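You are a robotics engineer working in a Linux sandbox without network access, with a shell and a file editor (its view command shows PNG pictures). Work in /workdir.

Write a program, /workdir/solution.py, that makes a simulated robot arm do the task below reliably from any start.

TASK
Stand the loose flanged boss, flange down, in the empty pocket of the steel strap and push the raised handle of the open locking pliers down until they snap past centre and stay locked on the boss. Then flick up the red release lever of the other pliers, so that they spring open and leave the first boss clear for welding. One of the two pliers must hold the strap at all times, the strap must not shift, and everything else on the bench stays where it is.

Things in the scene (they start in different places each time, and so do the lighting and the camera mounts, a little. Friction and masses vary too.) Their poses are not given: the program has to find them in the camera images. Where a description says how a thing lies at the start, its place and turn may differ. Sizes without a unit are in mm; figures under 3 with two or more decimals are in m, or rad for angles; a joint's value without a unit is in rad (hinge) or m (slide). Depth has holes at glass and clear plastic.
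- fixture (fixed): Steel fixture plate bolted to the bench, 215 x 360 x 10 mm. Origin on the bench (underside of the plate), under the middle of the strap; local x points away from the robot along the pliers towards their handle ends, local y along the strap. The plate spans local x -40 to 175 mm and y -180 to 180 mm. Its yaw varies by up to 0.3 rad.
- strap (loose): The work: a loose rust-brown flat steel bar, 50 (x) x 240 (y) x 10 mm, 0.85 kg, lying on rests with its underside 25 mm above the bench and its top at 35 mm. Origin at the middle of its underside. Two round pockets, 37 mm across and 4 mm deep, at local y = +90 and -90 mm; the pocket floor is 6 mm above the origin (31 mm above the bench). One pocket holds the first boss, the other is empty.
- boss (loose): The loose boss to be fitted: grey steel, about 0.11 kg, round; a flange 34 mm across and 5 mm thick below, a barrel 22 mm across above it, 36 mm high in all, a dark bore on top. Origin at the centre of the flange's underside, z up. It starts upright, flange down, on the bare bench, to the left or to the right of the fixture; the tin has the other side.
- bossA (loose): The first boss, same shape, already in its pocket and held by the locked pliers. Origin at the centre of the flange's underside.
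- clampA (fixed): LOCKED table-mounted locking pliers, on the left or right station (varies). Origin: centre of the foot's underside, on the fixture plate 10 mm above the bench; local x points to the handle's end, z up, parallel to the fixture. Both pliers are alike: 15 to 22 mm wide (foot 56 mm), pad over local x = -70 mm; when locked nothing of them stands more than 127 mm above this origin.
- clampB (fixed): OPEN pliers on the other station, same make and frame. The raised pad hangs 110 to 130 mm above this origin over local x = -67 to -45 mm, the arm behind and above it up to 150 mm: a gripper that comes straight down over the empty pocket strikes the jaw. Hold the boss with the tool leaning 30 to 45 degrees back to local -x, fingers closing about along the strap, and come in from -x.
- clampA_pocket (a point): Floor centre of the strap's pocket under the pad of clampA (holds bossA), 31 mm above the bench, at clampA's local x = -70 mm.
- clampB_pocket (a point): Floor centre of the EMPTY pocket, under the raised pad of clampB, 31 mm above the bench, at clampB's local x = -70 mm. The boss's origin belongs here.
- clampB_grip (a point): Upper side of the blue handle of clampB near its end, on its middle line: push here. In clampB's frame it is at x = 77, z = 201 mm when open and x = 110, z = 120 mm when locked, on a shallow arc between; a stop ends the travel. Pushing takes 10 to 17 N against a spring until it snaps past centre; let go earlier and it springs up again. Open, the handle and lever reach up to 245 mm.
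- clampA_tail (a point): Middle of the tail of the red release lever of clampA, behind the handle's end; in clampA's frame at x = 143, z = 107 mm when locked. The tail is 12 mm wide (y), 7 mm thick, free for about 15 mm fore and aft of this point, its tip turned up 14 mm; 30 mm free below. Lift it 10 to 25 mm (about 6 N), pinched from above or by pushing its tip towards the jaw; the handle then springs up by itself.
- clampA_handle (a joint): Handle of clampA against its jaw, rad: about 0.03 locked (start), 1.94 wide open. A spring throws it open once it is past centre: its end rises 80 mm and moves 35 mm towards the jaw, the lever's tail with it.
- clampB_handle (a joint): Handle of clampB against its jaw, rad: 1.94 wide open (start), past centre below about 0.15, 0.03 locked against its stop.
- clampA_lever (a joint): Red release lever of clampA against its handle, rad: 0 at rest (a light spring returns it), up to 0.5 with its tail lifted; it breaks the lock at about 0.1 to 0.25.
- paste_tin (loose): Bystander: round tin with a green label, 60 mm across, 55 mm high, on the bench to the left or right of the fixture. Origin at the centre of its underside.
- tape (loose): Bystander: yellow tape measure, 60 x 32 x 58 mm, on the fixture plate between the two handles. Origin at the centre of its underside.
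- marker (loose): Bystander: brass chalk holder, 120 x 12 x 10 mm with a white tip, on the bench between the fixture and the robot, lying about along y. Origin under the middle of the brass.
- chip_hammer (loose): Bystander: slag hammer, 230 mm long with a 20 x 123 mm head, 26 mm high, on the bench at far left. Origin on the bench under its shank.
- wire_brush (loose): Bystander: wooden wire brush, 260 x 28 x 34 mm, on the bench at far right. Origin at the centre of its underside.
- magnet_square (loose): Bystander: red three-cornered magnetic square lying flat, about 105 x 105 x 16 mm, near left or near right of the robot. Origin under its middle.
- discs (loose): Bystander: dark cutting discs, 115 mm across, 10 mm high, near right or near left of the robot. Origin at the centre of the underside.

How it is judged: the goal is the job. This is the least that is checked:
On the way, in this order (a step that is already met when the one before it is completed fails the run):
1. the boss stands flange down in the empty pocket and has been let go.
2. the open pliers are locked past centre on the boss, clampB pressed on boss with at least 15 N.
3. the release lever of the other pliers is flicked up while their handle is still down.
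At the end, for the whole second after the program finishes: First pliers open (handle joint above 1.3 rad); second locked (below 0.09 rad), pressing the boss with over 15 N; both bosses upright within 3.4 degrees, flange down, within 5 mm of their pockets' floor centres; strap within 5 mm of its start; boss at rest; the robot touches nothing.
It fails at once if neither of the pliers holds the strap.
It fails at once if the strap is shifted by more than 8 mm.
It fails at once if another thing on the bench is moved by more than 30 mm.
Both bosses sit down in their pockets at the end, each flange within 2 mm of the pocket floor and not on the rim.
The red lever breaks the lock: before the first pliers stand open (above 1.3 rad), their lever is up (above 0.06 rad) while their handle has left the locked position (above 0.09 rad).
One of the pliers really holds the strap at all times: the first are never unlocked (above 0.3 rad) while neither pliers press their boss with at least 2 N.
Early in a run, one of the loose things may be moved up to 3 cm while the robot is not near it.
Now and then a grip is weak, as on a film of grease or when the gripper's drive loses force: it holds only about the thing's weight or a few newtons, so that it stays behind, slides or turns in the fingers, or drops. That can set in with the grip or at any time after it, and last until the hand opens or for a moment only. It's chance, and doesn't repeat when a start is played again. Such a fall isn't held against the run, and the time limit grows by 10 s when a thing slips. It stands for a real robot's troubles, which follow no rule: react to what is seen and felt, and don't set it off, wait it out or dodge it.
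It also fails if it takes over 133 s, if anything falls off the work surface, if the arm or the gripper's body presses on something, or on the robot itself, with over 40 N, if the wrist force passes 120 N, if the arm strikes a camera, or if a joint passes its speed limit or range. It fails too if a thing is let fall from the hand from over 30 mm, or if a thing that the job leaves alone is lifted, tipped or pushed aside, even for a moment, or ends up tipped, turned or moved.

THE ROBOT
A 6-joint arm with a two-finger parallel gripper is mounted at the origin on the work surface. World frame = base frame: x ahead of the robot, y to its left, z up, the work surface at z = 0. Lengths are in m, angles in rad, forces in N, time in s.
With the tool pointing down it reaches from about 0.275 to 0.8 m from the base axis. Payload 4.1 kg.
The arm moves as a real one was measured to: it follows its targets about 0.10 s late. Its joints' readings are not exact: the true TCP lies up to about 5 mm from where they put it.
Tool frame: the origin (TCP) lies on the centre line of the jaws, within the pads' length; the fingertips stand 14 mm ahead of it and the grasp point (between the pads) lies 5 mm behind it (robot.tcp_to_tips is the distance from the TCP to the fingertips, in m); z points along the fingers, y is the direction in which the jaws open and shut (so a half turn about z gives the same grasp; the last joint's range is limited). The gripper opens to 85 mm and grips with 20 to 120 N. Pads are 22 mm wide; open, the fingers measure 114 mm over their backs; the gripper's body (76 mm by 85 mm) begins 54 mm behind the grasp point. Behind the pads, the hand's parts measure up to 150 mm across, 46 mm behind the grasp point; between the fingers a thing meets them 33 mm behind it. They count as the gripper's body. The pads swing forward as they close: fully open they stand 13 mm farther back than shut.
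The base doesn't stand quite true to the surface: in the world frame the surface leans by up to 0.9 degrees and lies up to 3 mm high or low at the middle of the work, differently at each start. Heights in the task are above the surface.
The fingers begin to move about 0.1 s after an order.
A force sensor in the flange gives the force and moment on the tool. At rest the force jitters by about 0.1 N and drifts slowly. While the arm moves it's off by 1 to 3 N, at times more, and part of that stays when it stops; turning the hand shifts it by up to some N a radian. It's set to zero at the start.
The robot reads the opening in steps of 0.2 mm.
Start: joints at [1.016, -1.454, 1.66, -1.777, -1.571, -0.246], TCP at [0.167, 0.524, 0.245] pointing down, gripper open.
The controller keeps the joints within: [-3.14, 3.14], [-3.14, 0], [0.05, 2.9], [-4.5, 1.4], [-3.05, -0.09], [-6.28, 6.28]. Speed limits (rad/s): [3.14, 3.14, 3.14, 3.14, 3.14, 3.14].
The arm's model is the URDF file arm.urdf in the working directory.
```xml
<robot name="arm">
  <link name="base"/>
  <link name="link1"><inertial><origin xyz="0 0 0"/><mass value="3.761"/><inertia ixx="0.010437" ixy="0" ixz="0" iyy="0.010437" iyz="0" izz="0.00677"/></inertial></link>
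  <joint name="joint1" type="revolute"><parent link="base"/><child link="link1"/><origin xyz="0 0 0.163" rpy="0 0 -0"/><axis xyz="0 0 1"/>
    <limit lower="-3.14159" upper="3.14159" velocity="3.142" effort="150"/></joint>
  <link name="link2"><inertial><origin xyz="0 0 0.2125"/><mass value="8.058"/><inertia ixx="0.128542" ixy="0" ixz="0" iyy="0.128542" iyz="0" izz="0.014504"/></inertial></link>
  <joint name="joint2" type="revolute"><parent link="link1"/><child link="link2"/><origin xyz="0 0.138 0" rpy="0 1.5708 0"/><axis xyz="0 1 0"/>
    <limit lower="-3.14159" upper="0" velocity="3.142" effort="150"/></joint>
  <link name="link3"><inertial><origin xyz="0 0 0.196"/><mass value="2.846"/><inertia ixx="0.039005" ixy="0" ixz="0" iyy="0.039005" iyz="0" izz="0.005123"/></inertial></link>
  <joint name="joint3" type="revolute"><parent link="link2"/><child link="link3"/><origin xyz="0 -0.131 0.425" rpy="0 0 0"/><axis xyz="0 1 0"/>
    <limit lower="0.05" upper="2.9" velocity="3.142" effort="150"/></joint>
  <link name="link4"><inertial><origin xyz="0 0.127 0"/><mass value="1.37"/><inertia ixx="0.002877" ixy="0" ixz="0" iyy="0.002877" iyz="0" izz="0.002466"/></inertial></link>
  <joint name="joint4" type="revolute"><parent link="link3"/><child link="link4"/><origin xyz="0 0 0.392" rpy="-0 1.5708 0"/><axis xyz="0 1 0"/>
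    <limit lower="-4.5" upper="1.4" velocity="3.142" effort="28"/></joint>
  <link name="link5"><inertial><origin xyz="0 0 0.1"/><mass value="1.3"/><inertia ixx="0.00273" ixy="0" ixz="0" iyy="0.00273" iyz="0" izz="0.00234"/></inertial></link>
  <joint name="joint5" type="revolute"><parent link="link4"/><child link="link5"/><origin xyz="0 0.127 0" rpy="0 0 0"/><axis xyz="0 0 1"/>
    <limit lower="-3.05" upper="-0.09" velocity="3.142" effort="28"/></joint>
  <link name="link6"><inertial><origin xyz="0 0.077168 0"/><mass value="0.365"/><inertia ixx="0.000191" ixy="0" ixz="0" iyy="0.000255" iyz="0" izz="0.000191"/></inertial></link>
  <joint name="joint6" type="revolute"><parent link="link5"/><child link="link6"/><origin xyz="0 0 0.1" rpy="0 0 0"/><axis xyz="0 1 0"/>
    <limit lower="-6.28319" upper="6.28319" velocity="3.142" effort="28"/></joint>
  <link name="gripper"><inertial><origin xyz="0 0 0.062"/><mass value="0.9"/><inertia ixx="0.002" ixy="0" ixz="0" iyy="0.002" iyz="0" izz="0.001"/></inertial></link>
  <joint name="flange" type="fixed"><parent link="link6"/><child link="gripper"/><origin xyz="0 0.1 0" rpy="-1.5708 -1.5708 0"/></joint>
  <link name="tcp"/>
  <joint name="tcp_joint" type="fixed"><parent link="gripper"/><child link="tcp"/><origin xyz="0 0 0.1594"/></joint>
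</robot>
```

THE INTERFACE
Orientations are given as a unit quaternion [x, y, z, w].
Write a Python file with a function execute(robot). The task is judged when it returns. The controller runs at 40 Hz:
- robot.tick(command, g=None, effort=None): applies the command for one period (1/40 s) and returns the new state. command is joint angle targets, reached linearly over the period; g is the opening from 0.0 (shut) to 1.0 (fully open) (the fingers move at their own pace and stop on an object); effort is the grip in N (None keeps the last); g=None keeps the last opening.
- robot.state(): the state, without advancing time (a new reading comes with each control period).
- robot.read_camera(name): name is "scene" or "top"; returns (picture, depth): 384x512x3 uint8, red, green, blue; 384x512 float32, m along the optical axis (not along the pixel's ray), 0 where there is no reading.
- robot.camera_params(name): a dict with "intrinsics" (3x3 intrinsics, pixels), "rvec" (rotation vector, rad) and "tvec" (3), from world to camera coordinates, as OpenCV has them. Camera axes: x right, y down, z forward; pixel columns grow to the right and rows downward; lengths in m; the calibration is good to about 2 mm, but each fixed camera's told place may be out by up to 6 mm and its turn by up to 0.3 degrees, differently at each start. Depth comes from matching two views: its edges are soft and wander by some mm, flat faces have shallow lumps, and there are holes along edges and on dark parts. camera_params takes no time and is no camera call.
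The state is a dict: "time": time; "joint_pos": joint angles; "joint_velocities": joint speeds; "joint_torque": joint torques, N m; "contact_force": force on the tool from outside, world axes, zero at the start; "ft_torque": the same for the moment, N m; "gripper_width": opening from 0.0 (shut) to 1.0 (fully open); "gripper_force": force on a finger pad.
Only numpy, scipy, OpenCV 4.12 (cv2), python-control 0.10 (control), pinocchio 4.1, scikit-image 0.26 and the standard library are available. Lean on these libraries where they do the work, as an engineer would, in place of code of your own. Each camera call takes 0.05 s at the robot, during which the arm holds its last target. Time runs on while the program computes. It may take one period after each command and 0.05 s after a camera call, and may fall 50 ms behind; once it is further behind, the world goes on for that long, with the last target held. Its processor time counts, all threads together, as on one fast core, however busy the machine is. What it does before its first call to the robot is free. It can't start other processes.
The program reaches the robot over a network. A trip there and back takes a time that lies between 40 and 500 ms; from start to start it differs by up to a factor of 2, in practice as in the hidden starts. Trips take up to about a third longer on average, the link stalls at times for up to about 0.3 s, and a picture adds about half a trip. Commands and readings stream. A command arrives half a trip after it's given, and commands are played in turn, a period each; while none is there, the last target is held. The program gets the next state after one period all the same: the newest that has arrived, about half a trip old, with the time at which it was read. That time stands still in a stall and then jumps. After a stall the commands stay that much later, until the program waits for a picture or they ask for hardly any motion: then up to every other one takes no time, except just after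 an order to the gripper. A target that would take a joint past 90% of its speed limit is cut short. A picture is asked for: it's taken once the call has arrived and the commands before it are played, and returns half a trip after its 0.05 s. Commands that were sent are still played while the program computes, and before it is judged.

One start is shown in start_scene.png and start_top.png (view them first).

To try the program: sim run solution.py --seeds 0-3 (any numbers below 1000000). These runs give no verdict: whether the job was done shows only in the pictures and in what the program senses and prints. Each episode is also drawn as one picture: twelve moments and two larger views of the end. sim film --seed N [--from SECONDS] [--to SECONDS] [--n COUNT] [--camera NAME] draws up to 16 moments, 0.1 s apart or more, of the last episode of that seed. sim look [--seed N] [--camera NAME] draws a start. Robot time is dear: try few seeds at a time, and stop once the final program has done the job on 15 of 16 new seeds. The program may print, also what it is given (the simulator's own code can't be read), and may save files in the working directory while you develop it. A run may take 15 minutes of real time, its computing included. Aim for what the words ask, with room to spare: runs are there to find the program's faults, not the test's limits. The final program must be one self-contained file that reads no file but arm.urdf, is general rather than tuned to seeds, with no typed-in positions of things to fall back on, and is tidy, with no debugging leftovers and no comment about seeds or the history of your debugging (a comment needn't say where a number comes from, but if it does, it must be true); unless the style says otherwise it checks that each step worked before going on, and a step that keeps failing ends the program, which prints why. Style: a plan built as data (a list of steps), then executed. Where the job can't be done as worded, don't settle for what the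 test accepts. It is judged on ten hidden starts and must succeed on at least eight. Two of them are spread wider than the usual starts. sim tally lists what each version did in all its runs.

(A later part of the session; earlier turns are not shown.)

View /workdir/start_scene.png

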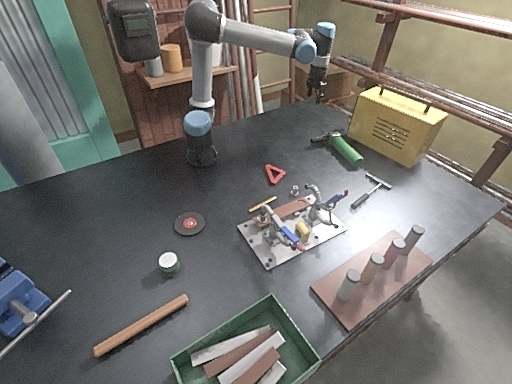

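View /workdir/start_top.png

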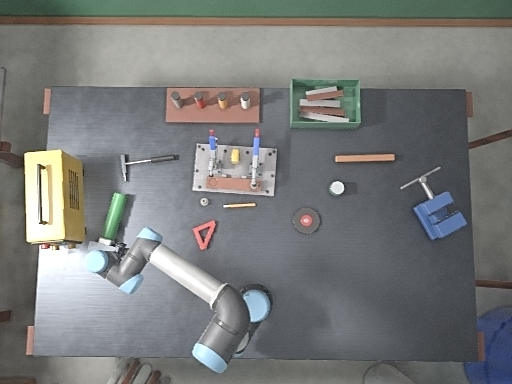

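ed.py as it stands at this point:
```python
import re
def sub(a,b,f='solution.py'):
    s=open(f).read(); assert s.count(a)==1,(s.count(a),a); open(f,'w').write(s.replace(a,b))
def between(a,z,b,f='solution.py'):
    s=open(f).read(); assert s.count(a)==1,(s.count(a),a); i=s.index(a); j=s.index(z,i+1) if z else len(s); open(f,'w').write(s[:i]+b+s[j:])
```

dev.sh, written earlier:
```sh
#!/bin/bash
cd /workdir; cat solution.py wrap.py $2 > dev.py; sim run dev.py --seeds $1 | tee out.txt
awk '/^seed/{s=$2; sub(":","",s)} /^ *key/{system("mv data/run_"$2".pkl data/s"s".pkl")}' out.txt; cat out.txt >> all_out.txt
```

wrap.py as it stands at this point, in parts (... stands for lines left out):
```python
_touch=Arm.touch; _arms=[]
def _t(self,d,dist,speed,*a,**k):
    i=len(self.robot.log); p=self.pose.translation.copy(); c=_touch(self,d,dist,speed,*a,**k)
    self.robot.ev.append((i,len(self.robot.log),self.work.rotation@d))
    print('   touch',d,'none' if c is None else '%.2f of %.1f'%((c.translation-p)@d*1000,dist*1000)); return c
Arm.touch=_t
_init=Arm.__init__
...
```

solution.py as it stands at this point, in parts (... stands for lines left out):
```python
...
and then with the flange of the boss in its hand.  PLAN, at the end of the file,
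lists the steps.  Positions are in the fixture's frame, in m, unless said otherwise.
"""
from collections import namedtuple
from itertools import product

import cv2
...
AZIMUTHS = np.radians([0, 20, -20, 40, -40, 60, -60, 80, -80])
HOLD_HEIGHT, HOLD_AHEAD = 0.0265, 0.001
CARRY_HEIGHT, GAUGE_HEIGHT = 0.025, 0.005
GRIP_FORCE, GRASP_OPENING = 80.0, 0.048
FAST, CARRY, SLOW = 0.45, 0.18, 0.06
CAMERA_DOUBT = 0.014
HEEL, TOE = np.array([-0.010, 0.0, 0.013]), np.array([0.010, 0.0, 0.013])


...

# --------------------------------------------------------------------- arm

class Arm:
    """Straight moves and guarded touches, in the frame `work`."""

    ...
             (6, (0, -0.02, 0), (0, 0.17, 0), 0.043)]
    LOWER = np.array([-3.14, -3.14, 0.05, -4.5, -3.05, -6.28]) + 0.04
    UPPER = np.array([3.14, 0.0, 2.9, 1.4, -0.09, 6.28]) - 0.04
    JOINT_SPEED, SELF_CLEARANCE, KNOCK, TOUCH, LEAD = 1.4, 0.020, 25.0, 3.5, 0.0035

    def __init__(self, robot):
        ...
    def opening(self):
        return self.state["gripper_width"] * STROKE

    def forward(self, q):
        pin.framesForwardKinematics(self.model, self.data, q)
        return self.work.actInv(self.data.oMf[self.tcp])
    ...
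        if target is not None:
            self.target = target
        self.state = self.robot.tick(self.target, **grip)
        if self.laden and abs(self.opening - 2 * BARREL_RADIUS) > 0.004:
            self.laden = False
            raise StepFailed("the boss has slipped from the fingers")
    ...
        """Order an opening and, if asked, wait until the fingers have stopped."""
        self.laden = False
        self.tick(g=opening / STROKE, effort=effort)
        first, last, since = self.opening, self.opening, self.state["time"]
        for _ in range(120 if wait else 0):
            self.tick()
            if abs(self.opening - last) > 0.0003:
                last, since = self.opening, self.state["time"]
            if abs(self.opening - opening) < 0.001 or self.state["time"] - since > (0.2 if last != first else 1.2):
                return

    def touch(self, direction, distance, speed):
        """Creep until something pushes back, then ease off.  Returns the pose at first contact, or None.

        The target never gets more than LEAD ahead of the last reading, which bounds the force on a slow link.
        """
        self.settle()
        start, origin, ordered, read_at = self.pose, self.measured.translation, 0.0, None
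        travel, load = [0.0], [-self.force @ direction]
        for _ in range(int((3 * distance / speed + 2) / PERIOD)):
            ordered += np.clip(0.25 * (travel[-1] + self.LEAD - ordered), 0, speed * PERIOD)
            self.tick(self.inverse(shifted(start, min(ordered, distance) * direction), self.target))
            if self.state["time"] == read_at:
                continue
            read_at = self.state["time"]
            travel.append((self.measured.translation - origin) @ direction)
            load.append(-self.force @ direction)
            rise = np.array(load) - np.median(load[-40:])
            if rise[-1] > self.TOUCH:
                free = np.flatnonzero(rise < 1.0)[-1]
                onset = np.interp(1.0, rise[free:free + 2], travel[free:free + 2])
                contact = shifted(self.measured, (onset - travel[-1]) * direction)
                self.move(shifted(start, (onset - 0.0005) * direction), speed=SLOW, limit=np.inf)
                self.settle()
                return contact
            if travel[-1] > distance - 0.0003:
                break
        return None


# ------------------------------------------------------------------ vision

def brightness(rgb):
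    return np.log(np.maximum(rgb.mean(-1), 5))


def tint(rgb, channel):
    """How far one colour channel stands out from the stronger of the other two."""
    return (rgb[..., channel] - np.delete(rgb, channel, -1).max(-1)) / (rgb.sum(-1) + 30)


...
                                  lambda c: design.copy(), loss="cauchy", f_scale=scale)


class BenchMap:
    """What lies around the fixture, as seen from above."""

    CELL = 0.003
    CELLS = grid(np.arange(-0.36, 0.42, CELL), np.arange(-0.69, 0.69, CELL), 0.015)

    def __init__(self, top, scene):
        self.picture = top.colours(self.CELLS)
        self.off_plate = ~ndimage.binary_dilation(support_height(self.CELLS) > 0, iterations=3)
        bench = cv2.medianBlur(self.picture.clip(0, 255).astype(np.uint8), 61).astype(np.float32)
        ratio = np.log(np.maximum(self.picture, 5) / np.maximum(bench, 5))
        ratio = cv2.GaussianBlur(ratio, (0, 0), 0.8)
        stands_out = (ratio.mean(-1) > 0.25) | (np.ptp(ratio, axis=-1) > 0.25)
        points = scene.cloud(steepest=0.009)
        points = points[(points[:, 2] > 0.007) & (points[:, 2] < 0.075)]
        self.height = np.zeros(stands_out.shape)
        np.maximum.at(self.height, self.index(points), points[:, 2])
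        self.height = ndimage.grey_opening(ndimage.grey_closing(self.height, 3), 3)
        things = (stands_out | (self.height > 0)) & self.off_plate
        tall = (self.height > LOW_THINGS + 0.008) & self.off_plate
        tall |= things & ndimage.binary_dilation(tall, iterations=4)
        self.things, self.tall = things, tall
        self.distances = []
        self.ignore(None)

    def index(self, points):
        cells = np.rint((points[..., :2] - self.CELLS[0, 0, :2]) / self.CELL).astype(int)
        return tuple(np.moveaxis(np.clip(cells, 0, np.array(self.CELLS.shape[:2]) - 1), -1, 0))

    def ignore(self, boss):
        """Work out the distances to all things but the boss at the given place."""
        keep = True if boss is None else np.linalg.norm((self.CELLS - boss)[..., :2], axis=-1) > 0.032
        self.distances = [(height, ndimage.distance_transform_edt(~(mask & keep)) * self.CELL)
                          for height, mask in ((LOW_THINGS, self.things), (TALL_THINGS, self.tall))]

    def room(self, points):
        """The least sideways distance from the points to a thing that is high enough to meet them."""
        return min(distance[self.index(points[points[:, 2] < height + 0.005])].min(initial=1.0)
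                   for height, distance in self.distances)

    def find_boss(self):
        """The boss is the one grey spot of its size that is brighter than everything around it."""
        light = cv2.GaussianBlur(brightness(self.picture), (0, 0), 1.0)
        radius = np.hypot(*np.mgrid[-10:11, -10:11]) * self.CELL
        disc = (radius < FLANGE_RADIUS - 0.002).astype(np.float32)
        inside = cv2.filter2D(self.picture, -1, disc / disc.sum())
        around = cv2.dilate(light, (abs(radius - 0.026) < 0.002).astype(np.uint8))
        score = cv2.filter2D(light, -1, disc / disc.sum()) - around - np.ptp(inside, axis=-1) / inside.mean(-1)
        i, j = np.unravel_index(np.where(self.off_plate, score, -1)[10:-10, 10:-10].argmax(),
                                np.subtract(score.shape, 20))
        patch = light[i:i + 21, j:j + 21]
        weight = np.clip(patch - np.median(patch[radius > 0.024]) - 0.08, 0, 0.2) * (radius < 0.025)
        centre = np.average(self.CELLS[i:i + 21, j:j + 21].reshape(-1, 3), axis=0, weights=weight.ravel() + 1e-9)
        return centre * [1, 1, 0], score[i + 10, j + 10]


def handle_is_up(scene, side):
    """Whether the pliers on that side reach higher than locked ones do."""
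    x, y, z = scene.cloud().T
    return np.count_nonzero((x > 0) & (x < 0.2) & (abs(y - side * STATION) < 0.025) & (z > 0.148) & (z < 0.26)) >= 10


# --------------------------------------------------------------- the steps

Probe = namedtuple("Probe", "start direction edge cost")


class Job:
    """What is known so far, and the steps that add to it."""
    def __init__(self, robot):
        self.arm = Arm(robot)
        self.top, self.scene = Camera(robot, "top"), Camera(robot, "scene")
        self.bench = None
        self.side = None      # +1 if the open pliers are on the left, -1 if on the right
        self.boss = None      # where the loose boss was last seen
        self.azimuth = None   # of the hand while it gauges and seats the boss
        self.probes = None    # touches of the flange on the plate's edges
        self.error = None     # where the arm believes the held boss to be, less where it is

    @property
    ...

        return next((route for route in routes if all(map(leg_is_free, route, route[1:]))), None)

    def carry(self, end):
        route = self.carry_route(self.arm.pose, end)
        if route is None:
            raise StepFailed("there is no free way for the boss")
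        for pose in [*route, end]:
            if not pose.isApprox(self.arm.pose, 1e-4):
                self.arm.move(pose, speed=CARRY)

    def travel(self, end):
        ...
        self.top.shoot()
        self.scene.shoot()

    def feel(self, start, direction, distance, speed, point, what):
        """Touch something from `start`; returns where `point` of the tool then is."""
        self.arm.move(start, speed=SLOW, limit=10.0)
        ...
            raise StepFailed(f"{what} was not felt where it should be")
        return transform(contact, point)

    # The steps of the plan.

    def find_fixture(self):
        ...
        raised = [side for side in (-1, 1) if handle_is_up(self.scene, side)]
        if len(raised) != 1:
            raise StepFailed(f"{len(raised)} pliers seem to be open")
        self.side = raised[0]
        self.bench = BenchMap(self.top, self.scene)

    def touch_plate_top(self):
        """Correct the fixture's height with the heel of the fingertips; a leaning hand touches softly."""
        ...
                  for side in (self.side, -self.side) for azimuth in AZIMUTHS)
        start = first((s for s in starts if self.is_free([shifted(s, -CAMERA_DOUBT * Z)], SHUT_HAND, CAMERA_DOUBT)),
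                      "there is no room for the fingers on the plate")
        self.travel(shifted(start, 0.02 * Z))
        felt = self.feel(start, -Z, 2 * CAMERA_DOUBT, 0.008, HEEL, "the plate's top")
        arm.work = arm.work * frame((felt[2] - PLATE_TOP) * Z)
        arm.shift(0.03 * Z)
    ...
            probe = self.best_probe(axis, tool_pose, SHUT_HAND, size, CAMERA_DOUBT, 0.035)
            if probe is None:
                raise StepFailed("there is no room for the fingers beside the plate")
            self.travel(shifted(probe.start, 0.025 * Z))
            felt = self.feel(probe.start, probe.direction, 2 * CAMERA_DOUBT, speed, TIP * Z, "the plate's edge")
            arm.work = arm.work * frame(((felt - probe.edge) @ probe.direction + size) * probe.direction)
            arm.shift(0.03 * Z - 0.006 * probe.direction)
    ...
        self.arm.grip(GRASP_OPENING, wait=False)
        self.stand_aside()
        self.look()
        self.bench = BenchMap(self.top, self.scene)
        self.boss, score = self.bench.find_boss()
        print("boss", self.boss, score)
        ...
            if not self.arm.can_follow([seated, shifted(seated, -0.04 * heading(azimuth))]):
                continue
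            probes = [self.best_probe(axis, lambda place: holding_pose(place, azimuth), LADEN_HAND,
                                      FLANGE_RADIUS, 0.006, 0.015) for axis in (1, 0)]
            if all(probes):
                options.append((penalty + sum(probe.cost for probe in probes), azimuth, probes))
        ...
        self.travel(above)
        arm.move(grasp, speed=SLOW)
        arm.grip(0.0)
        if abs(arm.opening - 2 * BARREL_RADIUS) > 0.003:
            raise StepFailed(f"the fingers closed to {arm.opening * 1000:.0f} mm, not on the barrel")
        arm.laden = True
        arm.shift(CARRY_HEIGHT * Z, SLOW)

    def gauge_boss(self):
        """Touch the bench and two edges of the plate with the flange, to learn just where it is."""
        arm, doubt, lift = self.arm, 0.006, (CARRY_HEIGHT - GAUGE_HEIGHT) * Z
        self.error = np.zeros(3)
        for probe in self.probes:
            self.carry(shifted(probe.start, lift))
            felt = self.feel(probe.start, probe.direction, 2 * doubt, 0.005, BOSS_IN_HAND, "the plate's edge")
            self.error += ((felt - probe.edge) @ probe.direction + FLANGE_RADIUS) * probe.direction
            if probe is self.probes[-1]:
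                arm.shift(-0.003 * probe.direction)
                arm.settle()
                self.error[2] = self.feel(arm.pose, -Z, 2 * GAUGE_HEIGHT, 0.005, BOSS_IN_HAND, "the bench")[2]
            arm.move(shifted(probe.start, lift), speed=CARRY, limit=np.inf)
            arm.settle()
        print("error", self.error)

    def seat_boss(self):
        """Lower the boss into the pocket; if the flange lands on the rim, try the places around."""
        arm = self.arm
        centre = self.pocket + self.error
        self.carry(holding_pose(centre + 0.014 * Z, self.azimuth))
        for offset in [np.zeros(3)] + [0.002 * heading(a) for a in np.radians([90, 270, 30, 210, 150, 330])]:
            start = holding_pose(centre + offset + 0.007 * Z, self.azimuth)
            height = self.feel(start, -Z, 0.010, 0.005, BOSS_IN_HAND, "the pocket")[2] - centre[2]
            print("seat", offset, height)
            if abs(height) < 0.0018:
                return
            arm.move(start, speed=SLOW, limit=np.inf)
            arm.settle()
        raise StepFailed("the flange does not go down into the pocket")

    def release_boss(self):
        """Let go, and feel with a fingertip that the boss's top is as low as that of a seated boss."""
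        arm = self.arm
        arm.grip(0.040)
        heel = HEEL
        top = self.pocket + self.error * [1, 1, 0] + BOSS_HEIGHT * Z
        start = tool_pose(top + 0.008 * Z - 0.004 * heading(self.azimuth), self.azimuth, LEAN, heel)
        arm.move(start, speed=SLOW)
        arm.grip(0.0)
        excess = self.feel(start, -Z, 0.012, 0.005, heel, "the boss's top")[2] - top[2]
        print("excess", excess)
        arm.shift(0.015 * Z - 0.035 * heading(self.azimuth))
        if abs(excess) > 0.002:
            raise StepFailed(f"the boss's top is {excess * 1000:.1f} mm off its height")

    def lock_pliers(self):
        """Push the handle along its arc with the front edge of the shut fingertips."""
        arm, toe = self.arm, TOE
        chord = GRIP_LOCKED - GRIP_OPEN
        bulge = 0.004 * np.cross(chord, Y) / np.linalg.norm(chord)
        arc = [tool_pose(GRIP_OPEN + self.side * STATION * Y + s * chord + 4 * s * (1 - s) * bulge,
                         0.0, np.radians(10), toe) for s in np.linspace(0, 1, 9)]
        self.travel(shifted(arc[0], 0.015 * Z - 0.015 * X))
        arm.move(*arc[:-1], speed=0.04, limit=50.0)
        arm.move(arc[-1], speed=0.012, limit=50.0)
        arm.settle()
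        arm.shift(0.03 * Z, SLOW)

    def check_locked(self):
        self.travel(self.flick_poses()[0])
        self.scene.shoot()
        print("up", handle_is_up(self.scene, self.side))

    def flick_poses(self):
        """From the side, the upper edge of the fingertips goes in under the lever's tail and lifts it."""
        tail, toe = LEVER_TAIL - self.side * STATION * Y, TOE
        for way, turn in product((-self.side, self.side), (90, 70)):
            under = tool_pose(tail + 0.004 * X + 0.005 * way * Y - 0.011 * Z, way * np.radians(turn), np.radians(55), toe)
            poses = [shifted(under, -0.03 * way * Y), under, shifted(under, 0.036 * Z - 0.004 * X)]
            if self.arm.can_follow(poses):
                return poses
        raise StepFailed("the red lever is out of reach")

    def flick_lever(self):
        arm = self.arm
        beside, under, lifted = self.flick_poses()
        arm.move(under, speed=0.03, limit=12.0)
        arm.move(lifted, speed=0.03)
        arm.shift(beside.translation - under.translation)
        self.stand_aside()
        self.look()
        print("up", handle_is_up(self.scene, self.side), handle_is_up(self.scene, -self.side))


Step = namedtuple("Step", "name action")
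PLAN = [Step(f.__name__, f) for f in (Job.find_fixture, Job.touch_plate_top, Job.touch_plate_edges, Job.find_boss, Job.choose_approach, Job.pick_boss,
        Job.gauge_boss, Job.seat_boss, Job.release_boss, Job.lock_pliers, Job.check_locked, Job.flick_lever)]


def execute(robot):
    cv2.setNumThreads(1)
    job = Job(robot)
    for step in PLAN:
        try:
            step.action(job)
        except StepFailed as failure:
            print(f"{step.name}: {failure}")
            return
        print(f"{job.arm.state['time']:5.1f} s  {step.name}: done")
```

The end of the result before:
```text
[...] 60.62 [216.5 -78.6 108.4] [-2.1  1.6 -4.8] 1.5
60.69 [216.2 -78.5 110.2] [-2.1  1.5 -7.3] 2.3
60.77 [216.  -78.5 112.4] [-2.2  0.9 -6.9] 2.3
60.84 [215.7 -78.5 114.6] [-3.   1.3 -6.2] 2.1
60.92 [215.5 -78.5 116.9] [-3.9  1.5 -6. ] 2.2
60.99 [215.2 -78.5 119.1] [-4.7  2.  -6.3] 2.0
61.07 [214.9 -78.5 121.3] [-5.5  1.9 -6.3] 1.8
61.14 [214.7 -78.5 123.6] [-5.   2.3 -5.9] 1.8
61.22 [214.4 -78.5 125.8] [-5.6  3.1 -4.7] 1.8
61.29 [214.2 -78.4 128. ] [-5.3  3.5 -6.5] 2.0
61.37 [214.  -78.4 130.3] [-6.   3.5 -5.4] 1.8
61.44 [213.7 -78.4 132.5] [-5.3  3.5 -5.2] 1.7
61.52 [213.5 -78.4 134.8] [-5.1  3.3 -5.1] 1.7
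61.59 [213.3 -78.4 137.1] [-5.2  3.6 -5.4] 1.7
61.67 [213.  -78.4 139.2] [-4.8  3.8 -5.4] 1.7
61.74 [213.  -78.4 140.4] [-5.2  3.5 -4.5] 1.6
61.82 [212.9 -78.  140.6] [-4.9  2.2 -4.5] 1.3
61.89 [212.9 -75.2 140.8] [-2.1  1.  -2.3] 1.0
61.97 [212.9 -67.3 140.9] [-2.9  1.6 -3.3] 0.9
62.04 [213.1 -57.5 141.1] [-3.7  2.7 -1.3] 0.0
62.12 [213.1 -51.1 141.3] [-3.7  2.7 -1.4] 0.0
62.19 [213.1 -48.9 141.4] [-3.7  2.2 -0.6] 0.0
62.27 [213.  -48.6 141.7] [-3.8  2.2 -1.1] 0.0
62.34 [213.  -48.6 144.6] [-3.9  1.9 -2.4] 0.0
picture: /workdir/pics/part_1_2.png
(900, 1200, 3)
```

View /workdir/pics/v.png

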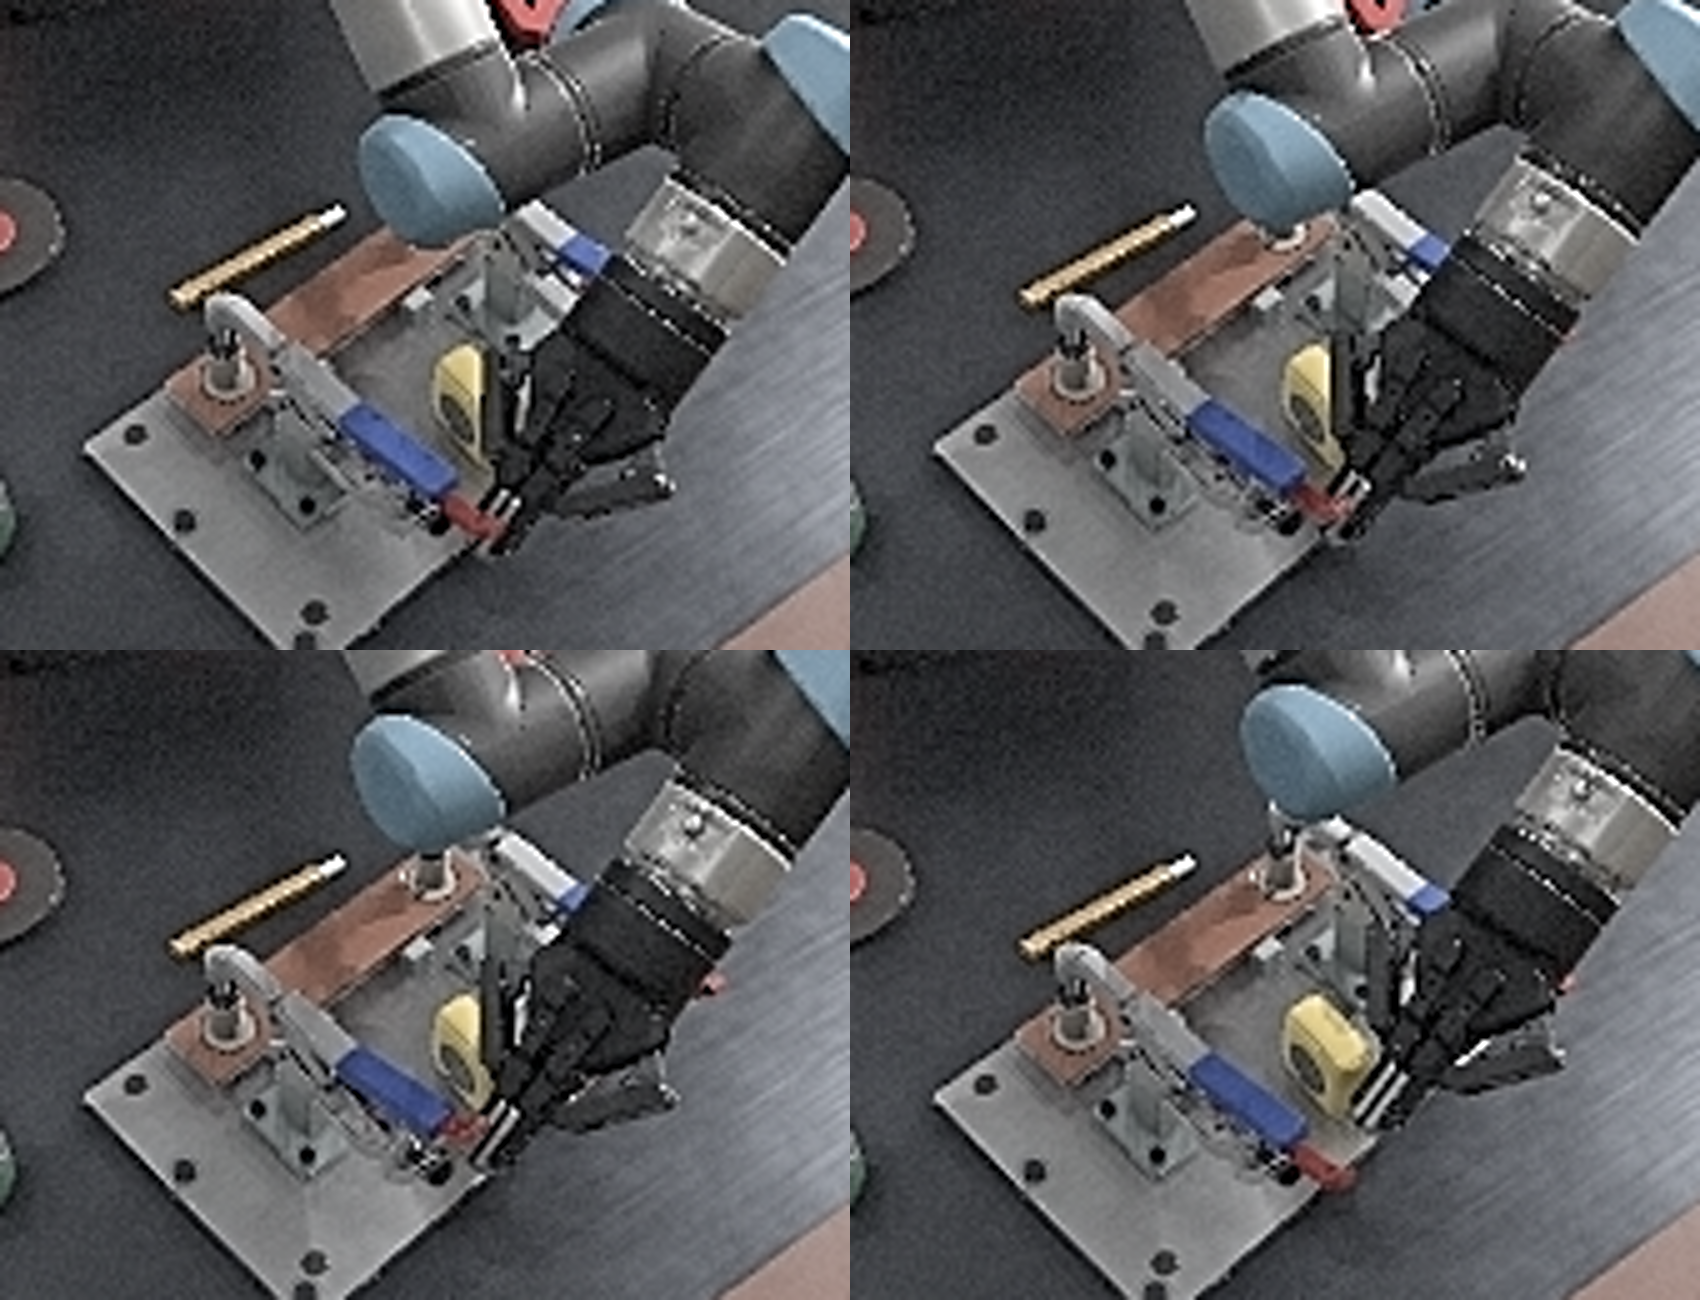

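```bash
cd /workdir; python - <<'E'
from ed import *
sub('GRIP_FORCE, GRASP_OPENING = 80.0, 0.048','GRIP_FORCE, GRASP_OPENING = 60.0, 0.048\nBARREL_READINGS = 0.018, 0.0235  # the pads give a little')
sub('''    def forward(self, q):''','''    @property
    def on_barrel(self):
        return BARREL_READINGS[0] < self.opening < BARREL_READINGS[1]

    def forward(self, q):''')
sub('if self.laden and abs(self.opening - 2 * BARREL_RADIUS) > 0.004:','if self.laden and not self.on_barrel:')
sub('if abs(arm.opening - 2 * BARREL_RADIUS) > 0.003:','if not arm.on_barrel:')
sub('first, last, since =','before, last, since =');sub('last != first','last != before')
sub('TOUCH, LEAD = 1.4, 0.020, 25.0, 3.5, 0.0035','TOUCH = 1.4, 0.020, 25.0, 3.5')
between('    def touch(self','# -------','''    def touch(self, direction, distance, speed):
        """Creep until something pushes back, then ease off.  Returns a Contact, or None if nothing is met.

        The target is held close to the last reading, which bounds the force when the link is slow or stalls.
        """
        self.settle()
        start, origin, read_at = self.pose, self.measured.translation, None
        ordered, lead = 0.0, 0.002 + 0.2 * speed
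        travel, load = [0.0], [-self.force @ direction]

        def advance(to):
            nonlocal read_at
            self.tick(self.inverse(shifted(start, to * direction), self.target))
            if self.state["time"] != read_at:
                read_at = self.state["time"]
                travel.append((self.measured.translation - origin) @ direction)
                load.append(-self.force @ direction)

        for _ in range(int((3 * distance / speed + 2) / PERIOD)):
            ordered = min(ordered + np.clip(0.25 * (travel[-1] + lead - ordered), 0, speed * PERIOD), distance)
            advance(ordered)
            rest = np.median(load[-40:])
            if load[-1] - rest > self.TOUCH or travel[-1] > distance - 0.0003:
                break
        if load[-1] - rest <= self.TOUCH:
            return None
        free = np.flatnonzero(np.array(load) < rest + 1.0)[-1]
        onset = np.interp(rest + 1.0, load[free:free + 2], travel[free:free + 2])
        pose = shifted(self.measured, (onset - travel[-1]) * direction)
        for _ in range(50):
            ordered = max(ordered - 0.0008, onset - 0.0006)
            advance(ordered)
            if travel[-1] < onset - 0.0003:
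                break
        return Contact(pose, (max(load[free:]) - rest) / max(max(travel) - onset, 1e-4))


''')
sub('class Arm:','Contact = namedtuple("Contact", "pose stiffness")\n\n\nclass Arm:')
between('class BenchMap:','def handle_is_up','''class BenchMap:
    """What lies on and around the fixture, as seen from above.  `earlier` shows the fixture without the boss."""

    CELL = 0.003
    CELLS = grid(np.arange(-0.42, 0.42, CELL), np.arange(-0.69, 0.69, CELL), 0.015)
    SUPPORT = support_height(CELLS)
    OFF_PLATE = ~ndimage.binary_dilation(SUPPORT > 0, iterations=3)

    def __init__(self, top, scene, earlier=None):
        self.picture = np.maximum(cv2.GaussianBlur(top.colours(self.CELLS), (0, 0), 0.8), 5)
        bare = cv2.medianBlur(self.picture.clip(0, 255).astype(np.uint8), 61).astype(np.float32)
        fixture = (earlier or self).picture[~self.OFF_PLATE]
        bare[~self.OFF_PLATE] = fixture * np.median(self.picture[~self.OFF_PLATE] / fixture, axis=0)
        self.contrast = np.log(self.picture / bare)
        points = scene.cloud(steepest=0.009)
        points = points[(points[:, 2] > 0.007) & (points[:, 2] < 0.075)]
        height = np.zeros(self.SUPPORT.shape)
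        np.maximum.at(height, self.index(points), points[:, 2])
        height = ndimage.grey_opening(ndimage.grey_closing(height, 3), 3) * self.OFF_PLATE
        stands_out = (self.contrast.mean(-1) > 0.25) | (np.ptp(self.contrast, axis=-1) > 0.25)
        self.things = (stands_out | (height > 0) | self.discs()) & self.OFF_PLATE
        self.tall = ndimage.binary_dilation(height > LOW_THINGS + 0.008, iterations=14, mask=self.things)
        self.distances = []
        self.ignore(None)

    def discs(self):
        """The cutting discs are as dark as the bench, so they are marked around their round red label."""
        red = tint(self.picture, 0) > 0.05
        _, _, boxes, centres = cv2.connectedComponentsWithStats(ndimage.binary_fill_holes(red).astype(np.uint8))
        mask = np.zeros(red.shape, np.uint8)
        for (_, _, width, length, area), centre in zip(boxes, centres):
            if 0.036 < min(width, length) * self.CELL and max(width, length) * self.CELL < 0.066 \\
                    and area > 0.68 * width * length:
                cv2.circle(mask, np.rint(centre).astype(int), round(0.058 / self.CELL), 1, -1)
        return mask > 0

    def index(self, points):
        cells = np.rint((points[..., :2] - self.CELLS[0, 0, :2]) / self.CELL).astype(int)
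        return tuple(np.moveaxis(np.clip(cells, 0, np.array(self.CELLS.shape[:2]) - 1), -1, 0))

    def ignore(self, boss):
        """Work out the distances to all things but the boss at the given place."""
        keep = True if boss is None else np.linalg.norm((self.CELLS - boss)[..., :2], axis=-1) > 0.032
        self.distances = [(height, ndimage.distance_transform_edt(~(mask & keep)) * self.CELL)
                          for height, mask in ((LOW_THINGS, self.things), (TALL_THINGS, self.tall))]

    def room(self, points):
        """The least sideways distance from the points to a thing that is high enough to meet them."""
        return min(distance[self.index(points[points[:, 2] < height + 0.005])].min(initial=1.0)
                   for height, distance in self.distances)

    def find_boss(self):
        """The boss is the one grey spot of its size that stands out from everything around it."""
        light = self.contrast.mean(-1)
        light = np.where(self.SUPPORT > 0, abs(self.contrast).max(-1), light)
        radius = np.hypot(*np.mgrid[-10:11, -10:11]) * self.CELL
        disc = (radius < FLANGE_RADIUS - 0.002).astype(np.float32)
        inside = cv2.filter2D(self.picture, -1, disc / disc.sum())
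        around = cv2.dilate(light, (abs(radius - 0.026) < 0.002).astype(np.uint8))
        score = cv2.filter2D(light, -1, disc / disc.sum()) - around - np.ptp(inside, axis=-1) / inside.mean(-1)
        i, j = np.unravel_index(score[10:-10, 10:-10].argmax(), np.subtract(score.shape, 20))
        weight = np.clip(light[i:i + 21, j:j + 21] - 0.08, 0, 0.2) * (radius < 0.025)
        centre = np.average(self.CELLS[i:i + 21, j:j + 21].reshape(-1, 3), axis=0, weights=weight.ravel() + 1e-9)
        return np.array([*centre[:2], support_height(centre)]), score[i + 10, j + 10]


''')
sub('''        self.side = raised[0]
        self.bench = BenchMap''','''        self.side = raised[0]
        self.bench = self.first_map = BenchMap''')
sub('        self.bench = None\n','        self.bench = self.first_map = None\n')
sub('''        self.bench = BenchMap(self.top, self.scene)
        self.boss''','''        self.bench = BenchMap(self.top, self.scene, self.first_map)
        self.boss''')
between('    def feel(self','    # The steps of the plan','''    def lower(self, pose):
        """Go straight down to the pose's height, feeling for anything in the way."""
        drop = self.arm.pose.translation[2] - pose.translation[2]
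        if self.arm.touch(-Z, drop, 0.02):
            raise StepFailed("something was met too early on the way down")

    def feel(self, direction, distance, speed, point, what):
        """Touch something that does not give way; returns where `point` of the tool then is."""
        contact = self.arm.touch(direction, distance, speed)
        if contact is None:
            raise StepFailed(f"{what} was not felt where it should be")
        if contact.stiffness < FIRM:
            raise StepFailed(f"something gave way on touching {what}")
        return transform(contact.pose, point)

    def withdraw(self):
        """After a failed step: stand the boss down if it is still in the hand, and draw the hand back."""
        arm = self.arm
        if arm.laden:
            with suppress(StepFailed):
                self.put_down()
            arm.grip(GRASP_OPENING)
        arm.shift(-0.05 * arm.pose.rotation @ Z)

    def put_down(self):
        arm = self.arm
        spot = min([self.grasp] + [probe.start for probe in self.probes],
                   key=lambda pose: np.linalg.norm(pose.translation - arm.pose.translation))
        offset = (spot.translation - arm.pose.translation) * [1, 1, 0]
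        if np.linalg.norm(offset) < 0.02:
            arm.shift(offset, SLOW)
        else:
            self.carry(shifted(spot, (CARRY_HEIGHT - transform(spot, BOSS_IN_HAND)[2]) * Z), SLOW)
        arm.touch(-Z, max(transform(arm.pose, BOSS_IN_HAND)[2], 0) + 0.001, 0.015)

''')
sub('from itertools','from contextlib import suppress\nfrom itertools')
sub('CAMERA_DOUBT = 0.014\n','CAMERA_DOUBT, GRASP_DOUBT = 0.014, 0.007\nFIRM = 6000.0  # N/m; a softer contact means that something is slipping\n')
sub('FLANGE_RADIUS, 0.006, 0.015','FLANGE_RADIUS, GRASP_DOUBT, 0.015')
sub('def carry(self, end):','def carry(self, end, speed=CARRY):');sub('self.arm.move(pose, speed=CARRY)','self.arm.move(pose, speed=speed)')
sub('''        self.travel(shifted(start, 0.02 * Z))
        felt = self.feel(start, -Z,''','''        self.travel(start)
        felt = self.feel(-Z,''')
sub('''            self.travel(shifted(probe.start, 0.025 * Z))
            felt = self.feel(probe.start, probe.direction,''','''            self.travel(shifted(probe.start, 0.015 * Z))
            self.lower(probe.start)
            felt = self.feel(probe.direction,''')
sub('''        arm.laden = True
''','''        arm.laden, self.grasp = True, grasp
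''')
sub('''        self.error = None ''','''        self.grasp = None     # the tool's pose when it took the boss
        self.error = None ''')
between('    def gauge_boss',None,'''    def gauge_boss(self):
        """Touch two edges of the plate, and the bench, with the flange, to learn just where it is."""
        arm = self.arm
        self.error = np.zeros(3)
        for probe in self.probes:
            self.carry(shifted(probe.start, (CARRY_HEIGHT - GAUGE_HEIGHT) * Z))
            self.lower(probe.start)
            felt = self.feel(probe.direction, 2 * GRASP_DOUBT, 0.005, BOSS_IN_HAND, "the plate's edge")
            self.error += ((felt - probe.edge) @ probe.direction + FLANGE_RADIUS) * probe.direction
            arm.shift(-0.003 * probe.direction, SLOW)
        self.error[2] = self.feel(-Z, 2 * GAUGE_HEIGHT, 0.005, BOSS_IN_HAND, "the bench")[2]
        print("error", self.error)

    def seat_boss(self):
        """Lower the boss into the pocket; if the flange lands on the rim, try the places around."""
        centre = self.pocket + self.error
        self.carry(holding_pose(centre + 0.014 * Z, self.azimuth), SLOW)
        self.lower(holding_pose(centre + 0.007 * Z, self.azimuth))
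        for offset in [np.zeros(3)] + [0.002 * heading(a) for a in np.radians([90, 270, 30, 210, 150, 330])]:
            self.arm.move(holding_pose(centre + offset + 0.007 * Z, self.azimuth), speed=SLOW)
            height = self.feel(-Z, 0.010, 0.005, BOSS_IN_HAND, "the pocket")[2] - centre[2]
            print("seat", offset, height)
            if height < (STRAP_TOP - POCKET_FLOOR) / 2:
                return
        raise StepFailed("the flange does not go down into the pocket")

    def release_boss(self):
        """Let go, and feel with the fingertips that the boss's top is as low as that of a seated boss."""
        arm, back = self.arm, -heading(self.azimuth)
        arm.grip(0.040)
        top = self.pocket + self.error * [1, 1, 0] + BOSS_HEIGHT * Z
        arm.move(tool_pose(top + 0.007 * Z, self.azimuth, LEAN, HEEL), speed=SLOW)
        arm.grip(0.0)
        excess = self.feel(-Z, 0.011, 0.005, HEEL, "the boss's top")[2] - top[2]
        print("excess", excess)
        if abs(excess) > 0.0015:
            raise StepFailed(f"the boss's top is {excess * 1000:.1f} mm off its height")
        arm.shift(0.015 * Z + 0.03 * back)

    def lock_pliers(self):
        """Push the handle along its arc until it runs ahead of the fingers, then feel that it lies on its stop."""
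        arm, gap = self.arm, 0.007
        chord = GRIP_LOCKED + gap * Z - 0.006 * X - GRIP_OPEN
        bulge = 0.004 * np.cross(chord, Y) / np.linalg.norm(chord)
        arc = [tool_pose(GRIP_OPEN + self.side * STATION * Y + s * chord + 4 * s * (1 - s) * bulge,
                         0.0, np.radians(10), TOE) for s in np.linspace(0, 1, 9)]
        self.travel(shifted(arc[0], 0.010 * Z - 0.012 * X))
        arm.move(*arc, speed=0.04, limit=50.0)
        excess = self.feel(-Z, gap + 0.004, 0.004, TOE, "the locked handle")[2] - GRIP_LOCKED[2]
        print("handle", excess)
        if excess > 0.005:
            raise StepFailed("the handle has not snapped down to its stop")
        arm.shift(0.03 * Z)

    def flick_lever(self):
        """From the side, slip the upper edge of the fingertips under the red tail and lift until the handle flies."""
        arm = self.arm
        tail = LEVER_TAIL - self.side * STATION * Y

        def flick(way, turn):
            under = tool_pose(tail + [0.002, 0.005 * way, -0.012], way * np.radians(turn), np.radians(55), TOE)
            return [shifted(under, np.array(offset)) for offset in
                    ([0, -0.025 * way, 0], [0, 0, 0], [-0.003, 0, 0.035], [-0.012, 0, 0.068], [0, -0.04 * way, 0.068])]

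        options = (flick(way, turn) for way in (-self.side, self.side) for turn in (90, 70))
        beside, under, *lift, away = first(filter(arm.can_follow, options), "the red lever is out of reach")
        self.travel(beside)
        arm.settle()
        arm.move(under, speed=0.02, limit=12.0)
        arm.move(*lift, speed=0.05)
        arm.move(away, speed=CARRY)

    def check_result(self):
        self.stand_aside()
        self.look()
        if handle_is_up(self.scene, self.side):
            raise StepFailed("the second pliers stand open")
        if not handle_is_up(self.scene, -self.side):
            raise StepFailed("the first pliers have not sprung open")


# ---------------------------------------------------------------- the plan

Step = namedtuple("Step", "name action resume_at")

PLAN = [
    Step("find the fixture", Job.find_fixture, Job.find_fixture),
    Step("touch the plate's top", Job.touch_plate_top, Job.touch_plate_top),
    Step("touch the plate's edges", Job.touch_plate_edges, Job.touch_plate_edges),
    Step("find the boss", Job.find_boss, Job.find_boss),
    Step("choose the approach", Job.choose_approach, Job.find_boss),
    Step("pick up the boss", Job.pick_boss, Job.find_boss),
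    Step("gauge the boss on the plate", Job.gauge_boss, Job.find_boss),
    Step("seat the boss", Job.seat_boss, Job.find_boss),
    Step("let go and check the seat", Job.release_boss, Job.find_boss),
    Step("lock the open pliers", Job.lock_pliers, Job.lock_pliers),
    Step("flick the red lever", Job.flick_lever, Job.flick_lever),
    Step("check both pliers", Job.check_result, Job.flick_lever),
]
ATTEMPTS = 3


def execute(robot):
    cv2.setNumThreads(1)
    job, failures, index = Job(robot), Counter(), 0
    while index < len(PLAN):
        step = PLAN[index]
        try:
            step.action(job)
        except StepFailed as failure:
            print(f"{job.arm.state['time']:5.1f} s  {step.name}: FAILED, {failure}")
            with suppress(StepFailed):
                job.withdraw()
            failures[step] += 1
            if failures[step] == ATTEMPTS:
                print(f"Giving up: could not {step.name} in {ATTEMPTS} attempts, because {failure}.")
                return
            index = [s.action for s in PLAN].index(step.resume_at)
        else:
            print(f"{job.arm.state['time']:5.1f} s  {step.name}: done")
            index += 1
    print("The job is done.")
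''')
sub('import namedtuple','import Counter, namedtuple')
sub("'%.2f of %.1f'%((c.translation-p)@d*1000,dist*1000)","'%.2f of %.1f k=%.0f'%((c.pose.translation-p)@d*1000,dist*1000,c.stiffness/1000)",'wrap.py')
sub("    print('   touch'","    (c or speed<.02) and print('   touch'",'wrap.py')
sub("    self.robot.ev.append","    (c or speed<.02) and self.robot.ev.append",'wrap.py')
E
time ./dev.sh 2-5
```

```text
seed 2: ran (70.73 s, 0.34 s of it while the program computed)
  peaks (forces smoothed over 0.04 s; joint_speed as a share of its limit): {'wrist_N': 50.64, 'joint_speed': 0.45}
  printed:
      0.0 s  find the fixture: done
       touch [-0. -0. -1.] 14.38 of 28.0 k=52
      6.6 s  touch the plate's top: done
       touch [-0. -1. -0.] 19.63 of 28.0 k=23
       touch [1. 0. 0.] 14.50 of 28.0 k=43
     21.7 s  touch the plate's edges: done
    boss [0.0326 0.2776 0.    ] 0.47014707
     23.6 s  find the boss: done
    azimuth -20.0 [array([-0.0045,  0.18  ,  0.    ]), array([-0.04  ,  0.1395,  0.    ])]
     23.6 s  choose the approach: done
     28.4 s  pick up the boss: done
       touch [-0. -1. -0.] 5.62 of 14.0 k=20
       touch [1. 0. 0.] 6.02 of 14.0 k=19
       touch [-0. -0. -1.] 5.42 of 10.0 k=43
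    error [-0.001   0.0014 -0.0004]
     41.5 s  gauge the boss on the plate: done
       touch [-0. -0. -1.] 6.60 of 10.0 k=38
    seat [0. 0. 0.] 0.00040347294282709265
     47.3 s  seat the boss: done
       touch [-0. -0. -1.] 7.01 of 11.0 k=29
    excess -9.25107083277199e-06
     51.9 s  let go and check the seat: done
       touch [-0. -0. -1.] 4.77 of 11.0 k=15
    handle 0.0022344011918246365
     59.1 s  lock the open pliers: done
     65.5 s  flick the red lever: done
     68.4 s  check both pliers: done
    The job is done.
    key -0.02338
seed 3: ran (104.32 s, 0.32 s of it while the program computed)
  peaks (forces smoothed over 0.04 s; joint_speed as a share of its limit): {'wrist_N': 62.4, 'joint_speed': 0.45}
  printed:
      0.0 s  find the fixture: done
       touch [-0. -0. -1.] 10.55 of 28.0 k=51
      7.5 s  touch the plate's top: done
       touch [-0. -1. -0.] 14.11 of 28.0 k=25
       touch [1. 0. 0.] 16.72 of 28.0 k=38
     25.2 s  touch the plate's edges: done
    boss [ 0.0758 -0.2982  0.    ] 0.4222316
     27.2 s  find the boss: done
    azimuth 0.0 [array([0.0573, 0.18  , 0.    ]), array([-0.04  ,  0.1085,  0.    ])]
     27.2 s  choose the approach: done
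     33.3 s  pick up the boss: done
       touch [-0. -1. -0.] 6.08 of 14.0 k=17
       touch [1. 0. 0.] 6.91 of 14.0 k=16
       touch [-0. -0. -1.] 3.58 of 10.0 k=41
    error [-0.0001  0.0009  0.0014]
     54.0 s  gauge the boss on the plate: done
       touch [-0. -0. -1.] 6.96 of 10.0 k=42
    seat [0. 0. 0.] 3.7556740918105735e-05
     60.7 s  seat the boss: done
       touch [-0. -0. -1.] 7.75 of 11.0 k=27
    excess -0.0007533481909827444
     66.4 s  let go and check the seat: done
       touch [-0. -0. -1.] 5.98 of 11.0 k=15
    handle 0.001026544685774844
     74.5 s  lock the open pliers: done
     81.1 s  flick the red lever: done
     84.4 s  check both pliers: FAILED, the hand met something on its way
     89.9 s  flick the red lever: done
     93.2 s  check both pliers: FAILED, the hand met something on its way
     98.7 s  flick the red lever: done
    102.0 s  check both pliers: FAILED, the hand met something on its way
    Giving up: could not check both pliers in 3 attempts, because the hand met something on its way.
    key -0.00383
seed 4: stopped at 77.93 s: the force at the wrist passed 120 N (77.93 s, 0.26 s of it while the program computed)
  peaks (forces smoothed over 0.04 s; joint_speed as a share of its limit): {'wrist_N': 123.0, 'joint_speed': 0.45}
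  printed:
      0.0 s  find the fixture: done
       touch [-0. -0. -1.] 12.82 of 28.0 k=52
      7.8 s  touch the plate's top: done
       touch [-0. -1. -0.] 17.36 of 28.0 k=23
       touch [1. 0. 0.] 20.10 of 28.0 k=40
     26.2 s  touch the plate's edges: done
    boss [0.0027 0.352  0.    ] 0.28686526
     28.3 s  find the boss: done
    azimuth 0.0 [array([-0.0045,  0.18  ,  0.    ]), array([-0.04  ,  0.1085,  0.    ])]
     28.3 s  choose the approach: done
     33.5 s  pick up the boss: done
       touch [-0. -1. -0.] 6.06 of 14.0 k=19
       touch [1. 0. 0.] 5.86 of 14.0 k=20
       touch [-0. -0. -1.] 6.36 of 10.0 k=41
    error [-0.0012  0.001  -0.0014]
     50.2 s  gauge the boss on the plate: done
       touch [-0. -0. -1.] 6.62 of 10.0 k=41
    seat [0. 0. 0.] 0.00038145999332749037
     56.7 s  seat the boss: done
       touch [-0. -0. -1.] 7.77 of 11.0 k=29
    excess -0.0007730320645704669
     62.2 s  let go and check the seat: done
       touch [-0. -0. -1.] 5.06 of 11.0 k=15
    handle 0.001946375269561318
     70.0 s  lock the open pliers: done
     76.5 s  flick the red lever: done
seed 5: ran (27.94 s, 0.18 s of it while the program computed)
  peaks (forces smoothed over 0.04 s; joint_speed as a share of its limit): {'wrist_N': 65.43, 'joint_speed': 0.44}
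  printed:
      0.0 s  find the fixture: done
       touch [-0. -0. -1.] 17.19 of 28.0 k=61
      7.8 s  touch the plate's top: done
       touch [0. 1. 0.] 8.70 of 28.0 k=4
     14.0 s  touch the plate's edges: FAILED, something gave way on touching the plate's edge
       touch [0. 1. 0.] 8.73 of 28.0 k=4
     19.9 s  touch the plate's edges: FAILED, something gave way on touching the plate's edge
       touch [0. 1. 0.] 8.69 of 28.0 k=4
     25.8 s  touch the plate's edges: FAILED, something gave way on touching the plate's edge
    Giving up: could not touch the plate's edges in 3 attempts, because something gave way on touching the plate's edge.
    key -0.00691
seed 2 drawn, picture: /workdir/pics/film_9_2.png
seed 3 drawn, picture: /workdir/pics/film_9_3.png
seed 4 drawn, picture: /workdir/pics/film_9_4.png
seed 5 drawn, picture: /workdir/pics/film_9_5.png
4 run

real	8m14.731s
user	0m0.103s
sys	0m0.088s
```

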